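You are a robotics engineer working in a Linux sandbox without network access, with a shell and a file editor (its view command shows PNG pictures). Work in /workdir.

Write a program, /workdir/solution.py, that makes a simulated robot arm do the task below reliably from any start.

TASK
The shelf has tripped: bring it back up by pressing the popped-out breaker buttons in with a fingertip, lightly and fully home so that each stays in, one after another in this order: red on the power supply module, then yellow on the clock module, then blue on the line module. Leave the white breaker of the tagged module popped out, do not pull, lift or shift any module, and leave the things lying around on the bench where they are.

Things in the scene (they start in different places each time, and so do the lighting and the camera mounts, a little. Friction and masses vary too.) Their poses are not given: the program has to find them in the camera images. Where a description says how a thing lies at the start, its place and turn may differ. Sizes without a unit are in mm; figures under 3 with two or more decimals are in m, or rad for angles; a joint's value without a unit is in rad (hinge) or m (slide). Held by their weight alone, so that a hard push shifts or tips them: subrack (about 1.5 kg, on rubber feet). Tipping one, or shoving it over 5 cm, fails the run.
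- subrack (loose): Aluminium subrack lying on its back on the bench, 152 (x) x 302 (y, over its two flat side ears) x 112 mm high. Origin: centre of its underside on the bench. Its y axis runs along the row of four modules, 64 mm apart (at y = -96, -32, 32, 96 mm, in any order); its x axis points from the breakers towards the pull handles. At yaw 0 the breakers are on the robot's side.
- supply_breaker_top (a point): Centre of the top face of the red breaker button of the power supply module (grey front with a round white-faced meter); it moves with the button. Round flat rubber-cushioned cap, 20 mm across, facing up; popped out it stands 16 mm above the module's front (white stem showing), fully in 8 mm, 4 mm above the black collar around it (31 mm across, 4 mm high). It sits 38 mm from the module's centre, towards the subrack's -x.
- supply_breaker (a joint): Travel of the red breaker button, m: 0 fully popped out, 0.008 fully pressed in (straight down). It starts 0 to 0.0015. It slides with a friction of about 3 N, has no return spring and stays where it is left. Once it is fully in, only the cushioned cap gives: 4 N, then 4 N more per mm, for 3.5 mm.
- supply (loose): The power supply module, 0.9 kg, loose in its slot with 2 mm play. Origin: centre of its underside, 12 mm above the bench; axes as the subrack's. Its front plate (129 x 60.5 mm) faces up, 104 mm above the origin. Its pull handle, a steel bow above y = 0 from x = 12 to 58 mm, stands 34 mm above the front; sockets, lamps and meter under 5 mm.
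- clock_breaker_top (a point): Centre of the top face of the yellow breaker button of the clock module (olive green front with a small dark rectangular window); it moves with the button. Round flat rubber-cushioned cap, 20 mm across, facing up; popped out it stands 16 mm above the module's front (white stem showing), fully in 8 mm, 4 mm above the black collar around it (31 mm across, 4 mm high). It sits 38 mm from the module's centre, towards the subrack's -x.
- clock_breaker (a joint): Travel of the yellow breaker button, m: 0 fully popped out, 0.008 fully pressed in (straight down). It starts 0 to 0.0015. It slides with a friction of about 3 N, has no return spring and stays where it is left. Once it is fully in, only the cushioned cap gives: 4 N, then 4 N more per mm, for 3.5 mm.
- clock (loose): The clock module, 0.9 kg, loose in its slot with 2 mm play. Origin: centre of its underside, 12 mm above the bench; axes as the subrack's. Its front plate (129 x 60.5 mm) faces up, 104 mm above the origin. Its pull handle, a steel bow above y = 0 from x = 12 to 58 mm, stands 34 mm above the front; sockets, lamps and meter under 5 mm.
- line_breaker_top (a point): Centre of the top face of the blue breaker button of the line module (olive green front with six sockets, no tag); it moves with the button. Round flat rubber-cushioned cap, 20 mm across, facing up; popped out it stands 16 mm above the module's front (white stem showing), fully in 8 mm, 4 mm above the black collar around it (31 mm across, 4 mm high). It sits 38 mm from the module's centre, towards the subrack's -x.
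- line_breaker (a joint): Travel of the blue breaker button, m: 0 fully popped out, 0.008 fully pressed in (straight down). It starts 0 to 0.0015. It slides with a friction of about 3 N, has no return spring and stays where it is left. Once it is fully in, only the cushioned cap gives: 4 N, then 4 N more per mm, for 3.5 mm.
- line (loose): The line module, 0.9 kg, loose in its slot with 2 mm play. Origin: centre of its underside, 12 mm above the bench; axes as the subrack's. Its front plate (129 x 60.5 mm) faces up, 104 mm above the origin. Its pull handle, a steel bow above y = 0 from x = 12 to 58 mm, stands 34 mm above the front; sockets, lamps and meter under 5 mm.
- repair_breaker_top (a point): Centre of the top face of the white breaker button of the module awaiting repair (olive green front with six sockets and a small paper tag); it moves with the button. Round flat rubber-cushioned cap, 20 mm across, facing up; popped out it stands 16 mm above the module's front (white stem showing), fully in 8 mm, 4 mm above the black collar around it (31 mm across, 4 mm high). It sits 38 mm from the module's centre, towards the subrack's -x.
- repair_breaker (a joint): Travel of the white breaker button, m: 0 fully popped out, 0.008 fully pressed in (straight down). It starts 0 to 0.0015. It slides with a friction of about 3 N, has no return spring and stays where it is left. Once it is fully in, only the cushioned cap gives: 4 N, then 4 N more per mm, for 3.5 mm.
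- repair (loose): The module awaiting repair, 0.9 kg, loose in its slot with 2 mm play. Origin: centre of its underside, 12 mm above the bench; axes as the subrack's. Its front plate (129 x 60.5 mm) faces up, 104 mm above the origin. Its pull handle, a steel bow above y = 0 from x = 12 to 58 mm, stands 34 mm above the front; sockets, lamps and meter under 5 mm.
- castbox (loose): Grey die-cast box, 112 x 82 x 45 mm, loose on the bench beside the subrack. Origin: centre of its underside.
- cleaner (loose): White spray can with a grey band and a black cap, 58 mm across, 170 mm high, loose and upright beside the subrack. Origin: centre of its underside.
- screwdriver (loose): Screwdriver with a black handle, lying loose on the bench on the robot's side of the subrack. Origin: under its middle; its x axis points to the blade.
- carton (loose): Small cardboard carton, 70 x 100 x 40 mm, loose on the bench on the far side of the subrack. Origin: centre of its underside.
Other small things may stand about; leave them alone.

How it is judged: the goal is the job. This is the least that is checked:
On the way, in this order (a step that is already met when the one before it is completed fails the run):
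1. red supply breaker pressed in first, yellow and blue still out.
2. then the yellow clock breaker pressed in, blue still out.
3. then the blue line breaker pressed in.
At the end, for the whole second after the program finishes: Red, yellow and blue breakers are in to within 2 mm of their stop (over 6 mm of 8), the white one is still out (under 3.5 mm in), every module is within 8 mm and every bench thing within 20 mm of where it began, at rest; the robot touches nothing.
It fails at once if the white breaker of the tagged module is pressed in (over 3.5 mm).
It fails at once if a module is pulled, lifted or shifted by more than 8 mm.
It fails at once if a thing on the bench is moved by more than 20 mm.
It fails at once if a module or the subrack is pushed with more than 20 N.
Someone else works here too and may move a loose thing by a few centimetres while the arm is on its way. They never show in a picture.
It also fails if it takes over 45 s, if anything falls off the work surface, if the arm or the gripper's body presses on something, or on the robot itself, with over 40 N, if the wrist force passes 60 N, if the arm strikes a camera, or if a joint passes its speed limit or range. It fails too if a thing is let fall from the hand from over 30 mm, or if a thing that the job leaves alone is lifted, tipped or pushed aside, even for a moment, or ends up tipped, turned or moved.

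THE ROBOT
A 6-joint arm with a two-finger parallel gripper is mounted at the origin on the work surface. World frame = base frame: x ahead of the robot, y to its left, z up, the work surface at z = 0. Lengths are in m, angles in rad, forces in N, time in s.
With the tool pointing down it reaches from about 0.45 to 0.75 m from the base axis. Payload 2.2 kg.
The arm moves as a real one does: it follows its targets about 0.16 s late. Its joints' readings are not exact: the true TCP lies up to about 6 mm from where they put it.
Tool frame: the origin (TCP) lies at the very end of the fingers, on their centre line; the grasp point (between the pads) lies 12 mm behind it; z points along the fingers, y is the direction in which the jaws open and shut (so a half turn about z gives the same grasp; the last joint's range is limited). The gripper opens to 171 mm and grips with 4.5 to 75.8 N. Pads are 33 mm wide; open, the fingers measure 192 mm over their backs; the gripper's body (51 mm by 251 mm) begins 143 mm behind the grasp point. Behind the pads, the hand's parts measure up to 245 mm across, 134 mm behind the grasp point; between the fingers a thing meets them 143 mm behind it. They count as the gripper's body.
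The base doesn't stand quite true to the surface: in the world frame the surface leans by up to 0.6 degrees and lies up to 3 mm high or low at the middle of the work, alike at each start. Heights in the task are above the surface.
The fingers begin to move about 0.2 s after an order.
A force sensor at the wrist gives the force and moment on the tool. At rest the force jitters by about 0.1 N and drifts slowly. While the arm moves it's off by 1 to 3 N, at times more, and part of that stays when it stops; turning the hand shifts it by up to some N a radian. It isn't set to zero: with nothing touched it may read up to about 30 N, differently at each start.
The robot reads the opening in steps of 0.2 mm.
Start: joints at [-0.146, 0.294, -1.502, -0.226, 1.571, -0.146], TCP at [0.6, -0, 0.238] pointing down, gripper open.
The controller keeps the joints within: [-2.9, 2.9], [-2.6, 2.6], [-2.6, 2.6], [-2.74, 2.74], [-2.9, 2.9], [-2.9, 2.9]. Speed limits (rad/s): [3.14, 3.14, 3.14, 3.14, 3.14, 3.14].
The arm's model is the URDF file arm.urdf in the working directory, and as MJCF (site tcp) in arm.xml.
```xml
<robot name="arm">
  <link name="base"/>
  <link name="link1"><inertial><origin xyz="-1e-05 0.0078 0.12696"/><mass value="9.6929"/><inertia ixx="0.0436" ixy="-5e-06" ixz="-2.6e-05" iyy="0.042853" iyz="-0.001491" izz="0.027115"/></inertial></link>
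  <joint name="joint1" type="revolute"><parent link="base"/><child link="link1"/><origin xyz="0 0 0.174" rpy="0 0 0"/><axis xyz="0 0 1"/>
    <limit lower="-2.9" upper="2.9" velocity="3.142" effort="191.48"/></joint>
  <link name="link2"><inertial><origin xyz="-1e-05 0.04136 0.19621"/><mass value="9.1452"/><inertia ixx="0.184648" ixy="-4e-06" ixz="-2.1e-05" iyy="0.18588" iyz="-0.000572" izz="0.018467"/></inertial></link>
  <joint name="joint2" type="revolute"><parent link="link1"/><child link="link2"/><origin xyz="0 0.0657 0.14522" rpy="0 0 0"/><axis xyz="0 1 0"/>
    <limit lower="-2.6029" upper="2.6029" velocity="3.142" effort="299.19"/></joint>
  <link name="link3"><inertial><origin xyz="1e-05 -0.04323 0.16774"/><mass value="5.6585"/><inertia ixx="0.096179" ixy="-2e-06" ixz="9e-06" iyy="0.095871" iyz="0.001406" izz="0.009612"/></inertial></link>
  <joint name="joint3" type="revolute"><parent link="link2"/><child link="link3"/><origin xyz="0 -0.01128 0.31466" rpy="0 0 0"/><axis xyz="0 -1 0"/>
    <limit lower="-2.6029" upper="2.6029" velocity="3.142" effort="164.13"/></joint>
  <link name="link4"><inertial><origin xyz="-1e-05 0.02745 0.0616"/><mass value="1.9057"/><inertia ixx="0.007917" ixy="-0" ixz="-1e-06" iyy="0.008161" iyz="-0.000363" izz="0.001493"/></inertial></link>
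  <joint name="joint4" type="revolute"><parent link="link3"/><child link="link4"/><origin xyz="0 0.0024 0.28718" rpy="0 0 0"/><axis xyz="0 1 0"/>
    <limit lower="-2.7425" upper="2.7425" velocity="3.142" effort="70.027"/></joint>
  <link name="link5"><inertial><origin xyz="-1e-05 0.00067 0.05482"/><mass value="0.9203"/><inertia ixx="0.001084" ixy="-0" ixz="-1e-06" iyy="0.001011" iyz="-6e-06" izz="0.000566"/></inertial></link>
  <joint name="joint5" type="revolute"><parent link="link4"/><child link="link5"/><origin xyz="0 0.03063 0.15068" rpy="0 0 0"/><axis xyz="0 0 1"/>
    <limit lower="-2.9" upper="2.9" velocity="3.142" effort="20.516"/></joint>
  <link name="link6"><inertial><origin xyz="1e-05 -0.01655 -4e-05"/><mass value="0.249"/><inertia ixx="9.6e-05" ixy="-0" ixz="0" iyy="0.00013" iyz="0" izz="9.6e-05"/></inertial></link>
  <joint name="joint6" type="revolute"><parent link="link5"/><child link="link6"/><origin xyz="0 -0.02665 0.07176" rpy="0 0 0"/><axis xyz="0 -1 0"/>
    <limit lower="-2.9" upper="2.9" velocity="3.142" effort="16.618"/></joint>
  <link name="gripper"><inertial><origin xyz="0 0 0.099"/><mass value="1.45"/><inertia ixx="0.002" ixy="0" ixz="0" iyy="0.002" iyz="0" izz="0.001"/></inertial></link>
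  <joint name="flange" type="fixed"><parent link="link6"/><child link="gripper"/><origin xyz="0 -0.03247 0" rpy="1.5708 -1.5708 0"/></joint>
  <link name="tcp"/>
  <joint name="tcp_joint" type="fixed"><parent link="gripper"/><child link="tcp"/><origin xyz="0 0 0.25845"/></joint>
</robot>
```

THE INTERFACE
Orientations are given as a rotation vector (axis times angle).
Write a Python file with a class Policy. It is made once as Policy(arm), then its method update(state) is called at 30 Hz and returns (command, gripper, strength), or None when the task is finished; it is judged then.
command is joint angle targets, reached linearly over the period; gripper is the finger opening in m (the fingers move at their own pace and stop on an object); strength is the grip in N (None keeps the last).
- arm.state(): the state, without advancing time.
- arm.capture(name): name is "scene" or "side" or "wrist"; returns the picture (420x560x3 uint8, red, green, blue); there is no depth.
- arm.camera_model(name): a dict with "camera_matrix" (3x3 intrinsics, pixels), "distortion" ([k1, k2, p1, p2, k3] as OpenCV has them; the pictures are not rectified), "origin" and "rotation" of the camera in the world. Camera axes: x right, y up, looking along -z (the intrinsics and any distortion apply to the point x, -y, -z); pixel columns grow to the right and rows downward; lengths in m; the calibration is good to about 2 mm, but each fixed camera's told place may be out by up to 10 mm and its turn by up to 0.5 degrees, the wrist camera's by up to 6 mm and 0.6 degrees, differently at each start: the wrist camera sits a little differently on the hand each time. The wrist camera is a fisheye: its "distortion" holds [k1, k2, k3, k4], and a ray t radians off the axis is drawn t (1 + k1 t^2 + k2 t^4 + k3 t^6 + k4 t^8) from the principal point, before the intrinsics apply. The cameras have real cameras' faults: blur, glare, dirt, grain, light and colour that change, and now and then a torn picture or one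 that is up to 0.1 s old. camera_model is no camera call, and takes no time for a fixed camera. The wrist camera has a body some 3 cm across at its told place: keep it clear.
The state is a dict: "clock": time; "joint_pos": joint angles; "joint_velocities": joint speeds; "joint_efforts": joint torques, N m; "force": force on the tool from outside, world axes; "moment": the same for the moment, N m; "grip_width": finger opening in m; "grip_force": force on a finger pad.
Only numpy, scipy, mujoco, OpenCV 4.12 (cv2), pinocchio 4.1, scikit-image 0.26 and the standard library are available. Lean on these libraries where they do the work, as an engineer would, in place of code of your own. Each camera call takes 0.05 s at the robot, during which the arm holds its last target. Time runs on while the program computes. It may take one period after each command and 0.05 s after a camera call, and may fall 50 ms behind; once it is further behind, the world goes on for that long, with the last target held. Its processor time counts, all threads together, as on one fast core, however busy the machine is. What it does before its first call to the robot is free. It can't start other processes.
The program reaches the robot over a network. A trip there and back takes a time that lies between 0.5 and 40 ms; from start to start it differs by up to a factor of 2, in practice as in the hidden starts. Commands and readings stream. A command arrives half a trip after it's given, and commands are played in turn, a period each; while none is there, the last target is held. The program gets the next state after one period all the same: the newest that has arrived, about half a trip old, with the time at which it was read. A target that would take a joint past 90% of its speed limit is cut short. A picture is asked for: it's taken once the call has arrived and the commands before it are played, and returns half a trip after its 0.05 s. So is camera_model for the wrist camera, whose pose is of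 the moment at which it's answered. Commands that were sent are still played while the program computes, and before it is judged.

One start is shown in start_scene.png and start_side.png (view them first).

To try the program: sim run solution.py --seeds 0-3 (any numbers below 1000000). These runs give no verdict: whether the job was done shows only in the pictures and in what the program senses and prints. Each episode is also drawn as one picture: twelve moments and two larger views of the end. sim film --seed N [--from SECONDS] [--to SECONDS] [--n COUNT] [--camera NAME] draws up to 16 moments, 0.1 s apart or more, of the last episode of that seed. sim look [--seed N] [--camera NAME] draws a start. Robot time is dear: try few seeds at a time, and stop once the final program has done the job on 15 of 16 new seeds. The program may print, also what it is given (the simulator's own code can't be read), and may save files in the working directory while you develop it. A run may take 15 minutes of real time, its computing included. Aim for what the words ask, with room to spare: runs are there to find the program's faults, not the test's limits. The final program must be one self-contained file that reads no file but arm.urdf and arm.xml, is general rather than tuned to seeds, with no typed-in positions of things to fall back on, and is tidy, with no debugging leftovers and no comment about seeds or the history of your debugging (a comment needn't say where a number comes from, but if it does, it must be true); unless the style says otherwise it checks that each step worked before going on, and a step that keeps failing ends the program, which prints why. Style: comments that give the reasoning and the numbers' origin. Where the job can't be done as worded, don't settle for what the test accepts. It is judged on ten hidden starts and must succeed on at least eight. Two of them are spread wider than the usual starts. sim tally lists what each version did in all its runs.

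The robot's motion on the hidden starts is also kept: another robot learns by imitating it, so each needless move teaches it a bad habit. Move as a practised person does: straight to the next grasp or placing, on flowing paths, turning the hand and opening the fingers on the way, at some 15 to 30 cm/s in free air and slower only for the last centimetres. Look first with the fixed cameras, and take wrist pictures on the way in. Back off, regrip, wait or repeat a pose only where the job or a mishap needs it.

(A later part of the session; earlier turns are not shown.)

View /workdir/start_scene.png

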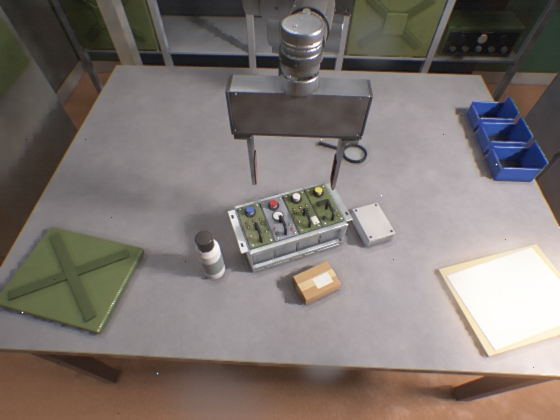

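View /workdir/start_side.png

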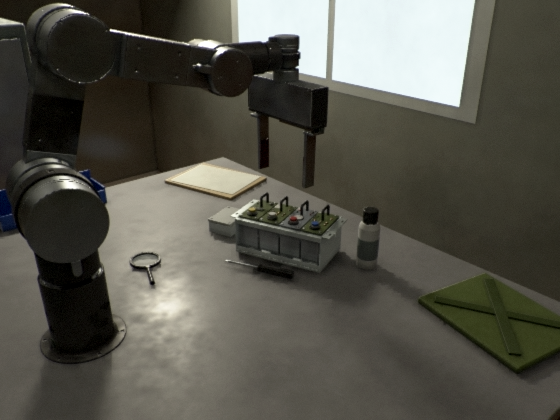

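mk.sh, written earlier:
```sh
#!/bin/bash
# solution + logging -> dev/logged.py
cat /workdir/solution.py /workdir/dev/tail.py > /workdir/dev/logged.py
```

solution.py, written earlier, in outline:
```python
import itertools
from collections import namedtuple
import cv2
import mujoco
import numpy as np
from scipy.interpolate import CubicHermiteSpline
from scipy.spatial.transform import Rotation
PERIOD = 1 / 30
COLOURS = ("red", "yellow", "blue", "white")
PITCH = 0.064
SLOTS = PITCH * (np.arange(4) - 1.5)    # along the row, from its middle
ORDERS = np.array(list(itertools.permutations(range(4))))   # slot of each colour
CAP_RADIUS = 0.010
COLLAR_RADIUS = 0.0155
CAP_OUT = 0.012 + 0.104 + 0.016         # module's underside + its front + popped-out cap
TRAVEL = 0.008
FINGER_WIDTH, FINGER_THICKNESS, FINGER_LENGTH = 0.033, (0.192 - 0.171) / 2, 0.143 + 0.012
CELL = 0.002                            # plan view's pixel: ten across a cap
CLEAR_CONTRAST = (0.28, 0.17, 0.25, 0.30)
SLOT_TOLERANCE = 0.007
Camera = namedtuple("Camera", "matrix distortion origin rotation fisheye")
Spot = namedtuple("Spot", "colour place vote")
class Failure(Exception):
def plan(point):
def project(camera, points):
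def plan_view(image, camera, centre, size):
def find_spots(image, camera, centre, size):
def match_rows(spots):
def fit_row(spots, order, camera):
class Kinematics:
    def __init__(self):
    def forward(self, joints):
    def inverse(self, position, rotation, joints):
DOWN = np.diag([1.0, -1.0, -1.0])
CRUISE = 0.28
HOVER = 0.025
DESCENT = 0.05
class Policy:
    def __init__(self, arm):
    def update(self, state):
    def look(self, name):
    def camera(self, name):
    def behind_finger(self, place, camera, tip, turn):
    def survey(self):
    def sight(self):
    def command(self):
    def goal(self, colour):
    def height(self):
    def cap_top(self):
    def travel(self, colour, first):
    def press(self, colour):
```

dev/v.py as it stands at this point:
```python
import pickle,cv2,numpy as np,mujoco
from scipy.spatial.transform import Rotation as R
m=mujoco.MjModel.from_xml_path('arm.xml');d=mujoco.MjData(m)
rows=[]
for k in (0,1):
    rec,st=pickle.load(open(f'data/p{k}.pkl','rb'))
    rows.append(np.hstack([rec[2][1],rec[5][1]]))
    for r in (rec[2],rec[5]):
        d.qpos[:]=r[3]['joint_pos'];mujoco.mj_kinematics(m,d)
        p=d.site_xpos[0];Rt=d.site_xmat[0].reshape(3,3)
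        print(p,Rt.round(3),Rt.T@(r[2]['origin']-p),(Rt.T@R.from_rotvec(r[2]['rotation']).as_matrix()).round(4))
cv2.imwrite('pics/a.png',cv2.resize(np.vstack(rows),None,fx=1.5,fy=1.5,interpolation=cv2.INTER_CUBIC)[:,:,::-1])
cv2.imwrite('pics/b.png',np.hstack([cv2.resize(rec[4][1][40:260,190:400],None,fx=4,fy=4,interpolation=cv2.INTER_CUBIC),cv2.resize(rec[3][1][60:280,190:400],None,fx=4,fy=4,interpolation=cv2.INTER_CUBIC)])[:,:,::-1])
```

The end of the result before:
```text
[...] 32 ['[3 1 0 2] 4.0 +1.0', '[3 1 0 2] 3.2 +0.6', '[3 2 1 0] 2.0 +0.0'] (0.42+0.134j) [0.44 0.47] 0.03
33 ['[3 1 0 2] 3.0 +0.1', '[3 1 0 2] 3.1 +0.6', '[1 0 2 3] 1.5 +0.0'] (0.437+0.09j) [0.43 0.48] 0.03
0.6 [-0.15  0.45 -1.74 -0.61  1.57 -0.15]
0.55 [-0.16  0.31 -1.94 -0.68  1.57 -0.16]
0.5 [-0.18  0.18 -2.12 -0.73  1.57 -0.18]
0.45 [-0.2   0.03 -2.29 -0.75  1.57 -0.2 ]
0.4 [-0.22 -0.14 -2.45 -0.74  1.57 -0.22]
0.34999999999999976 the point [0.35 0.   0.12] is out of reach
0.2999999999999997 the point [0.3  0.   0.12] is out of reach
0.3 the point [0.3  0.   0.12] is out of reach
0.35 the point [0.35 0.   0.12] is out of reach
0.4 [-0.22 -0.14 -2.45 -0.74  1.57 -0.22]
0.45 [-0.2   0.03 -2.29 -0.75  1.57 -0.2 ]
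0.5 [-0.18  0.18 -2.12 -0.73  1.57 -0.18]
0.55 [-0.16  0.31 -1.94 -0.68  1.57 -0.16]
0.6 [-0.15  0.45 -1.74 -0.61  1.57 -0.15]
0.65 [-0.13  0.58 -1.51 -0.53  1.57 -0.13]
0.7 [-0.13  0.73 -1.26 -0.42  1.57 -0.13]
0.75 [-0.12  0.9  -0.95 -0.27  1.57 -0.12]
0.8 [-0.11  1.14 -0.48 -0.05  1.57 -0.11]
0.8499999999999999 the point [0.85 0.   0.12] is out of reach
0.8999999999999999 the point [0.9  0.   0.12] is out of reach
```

```bash
cd /workdir; dev/mk.sh; sim run dev/logged.py --seeds 10-12; python -c "import matplotlib; print('mpl')"
```

```text
seed 10: ran (15.23 s)
  peaks (forces smoothed over 0.04 s; joint_speed as a share of its limit): {'wrist_N': 10.18, 'joint_speed': 0.19}
  printed:
    0.10 scene [1 3 0 2] [(0, 1.0), (1, 1.0), (2, 1.0), (3, 1.0)] [544.1-28.j  599.9+85.3j 516.1-84.6j] 38ms
    0.82 wrist [1 3 0 2] [(0, 1.0), (1, 1.0), (3, 1.0)] [532.7-28.2j 590. +86.3j 504.1-85.4j] 10ms
    1.62 wrist [1 3 0 2] [(1, 1.0), (2, 1.0), (3, 1.0)] [535.3-27.2j 592. +87.5j 507. -84.6j] 9ms
    6.86 wrist [1 3 0 2] [(0, 1.0), (2, 1.0), (3, 1.0)] [535.5-29.7j 591.6+85.4j 507.4-87.2j] 10ms
    10.76 wrist [1 3 0 2] [(0, 1.0), (1, 0.9), (3, 1.0)] [535.2-26.3j 592.2+88.3j 506.7-83.6j] 10ms
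    log 4.2594 {0: np.float64(120.8), 1: np.float64(120.5), 2: np.float64(120.6)}
seed 11: ran (14.21 s)
  peaks (forces smoothed over 0.04 s; joint_speed as a share of its limit): {'wrist_N': 9.4, 'joint_speed': 0.26}
  printed:
    0.11 scene [1 2 3 0] [(0, 1.0), (1, 1.0), (2, 1.0), (3, 1.0)] [454.4 +32.2j 487.4 +86.3j 520.4+140.3j] 38ms
    0.84 wrist [1 2 3 0] [(0, 1.0), (2, 1.0), (3, 1.0)] [445.9 +43.2j 480.1 +97.4j 514.3+151.5j] 10ms
    1.63 wrist [1 2 3 0] [(1, 1.0), (2, 1.0), (3, 1.0)] [449.6 +42.5j 482.8 +97.2j 516.1+151.9j] 9ms
    6.50 wrist [1 2 3 0] [(0, 1.0), (2, 1.0), (3, 1.0)] [451.3 +43.5j 484.7 +98.1j 518.1+152.7j] 9ms
    9.77 wrist [1 2 3 0] [(0, 1.0), (1, 1.0), (3, 1.0)] [448.6 +41.1j 481.7 +95.9j 514.8+150.7j] 11ms
    log 10.1221 {0: np.float64(121.9), 1: np.float64(121.8), 2: np.float64(121.7)}
seed 12: ran (14.88 s)
  peaks (forces smoothed over 0.04 s; joint_speed as a share of its limit): {'wrist_N': 9.69, 'joint_speed': 0.17}
  printed:
    0.11 scene [0 3 2 1] [(0, 1.0), (1, 1.0), (2, 1.0), (3, 1.0)] [543.9  +7.9j 571.3+195.6j 562.1+133.1j] 43ms
    0.84 wrist [0 3 2 1] [(0, 1.0), (1, 1.0), (2, 1.0)] [530.8 +13.2j 557.8+203.3j 548.8+139.9j] 13ms
    1.64 wrist [0 3 2 1] [(1, 1.0), (2, 1.0), (3, 1.0)] [532.6 +11.1j 559. +201.3j 550.2+137.9j] 12ms
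    7.17 wrist [0 3 2 1] [(0, 1.0), (2, 1.0), (3, 1.0)] [532.7 +11.j  560. +201.1j 550.9+137.7j] 10ms
    10.47 wrist [0 3 2 1] [(0, 1.0), (1, 1.0), (3, 1.0)] [532.4 +11.2j 558.7+201.3j 549.9+137.9j] 8ms
    log 5.0753 {0: np.float64(121.0), 1: np.float64(121.6), 2: np.float64(121.6)}
seed 10 drawn, picture: /workdir/pics/film_5_10.png
seed 11 drawn, picture: /workdir/pics/film_5_11.png
seed 12 drawn, picture: /workdir/pics/film_5_12.png
3 run
Traceback (most recent call last):
  File "<string>", line 1, in <module>
    import matplotlib; print('mpl')
    ^^^^^^^^^^^^^^^^^
ModuleNotFoundError: No module named 'matplotlib'
```

```bash
cd /workdir; cat > dev/pl.py <<'E'
import sys,pickle,glob,os;sys.path.insert(0,'.')
from solution import *
k=Kinematics()
def load(f):
    L=pickle.load(open(f,'rb'));S=L['steps']
    t=np.array([s[0]['clock'] for s in S]);P=np.array([k.forward(s[0]['joint_pos'])[0] for s in S]);T=np.array([s[1] for s in S]);F=np.array([s[0]['force'] for s in S]);F=F-F[0]
    return L,t,P,T,F
def last(n): return sorted(glob.glob('data/r_*.pkl'),key=os.path.getmtime)[-n:]
if __name__=='__main__':
  ims=[]
  for f in last(int(sys.argv[1])):
    L,t,P,T,F=load(f);W=1800;im=np.full((480,W,3),255,np.uint8);sx=W/t[-1]
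    def line(y,c,tt=t): cv2.polylines(im,[np.int32(np.c_[tt*sx,y]*8)],False,c,1,cv2.LINE_AA,3)
    for n in range(-4,13,2): line(np.full(len(t),380-n*28),(225,225,225) if n else (150,150,150));cv2.putText(im,f'{n}N/{120+n*28/5:.0f}',(0,380-n*28),0,.4,(0,0,0))
    for s in range(int(t[-1])+1): cv2.line(im,(int(s*sx),0),(int(s*sx),480),(225,225,225))
    for p in L['pics']: cv2.line(im,(int(p['after']['clock']*sx),0),(int(p['after']['clock']*sx),30),(255,0,255))
    line(380-F[:,2]*28,(0,0,255));line(380-F[:,0]*28,(180,200,255));line(380-F[:,1]*28,(180,230,180));line(380-(P[:,2]-.12)*5000,(255,0,0));line(380-(T[:,2]-.12)*5000,(200,200,0))
    v=np.linalg.norm(np.diff(P,axis=0),axis=1)/np.maximum(np.diff(t),1e-3);line(380-v*1120,(0,0,0),t[1:])
    cv2.putText(im,f,(100,20),0,.6,(0,0,0));ims.append(im)
  cv2.imwrite('pics/a.png',np.vstack(ims))
E
python dev/pl.py 3
```

View /workdir/pics/a.png

View /workdir/pics/film_5_10.png

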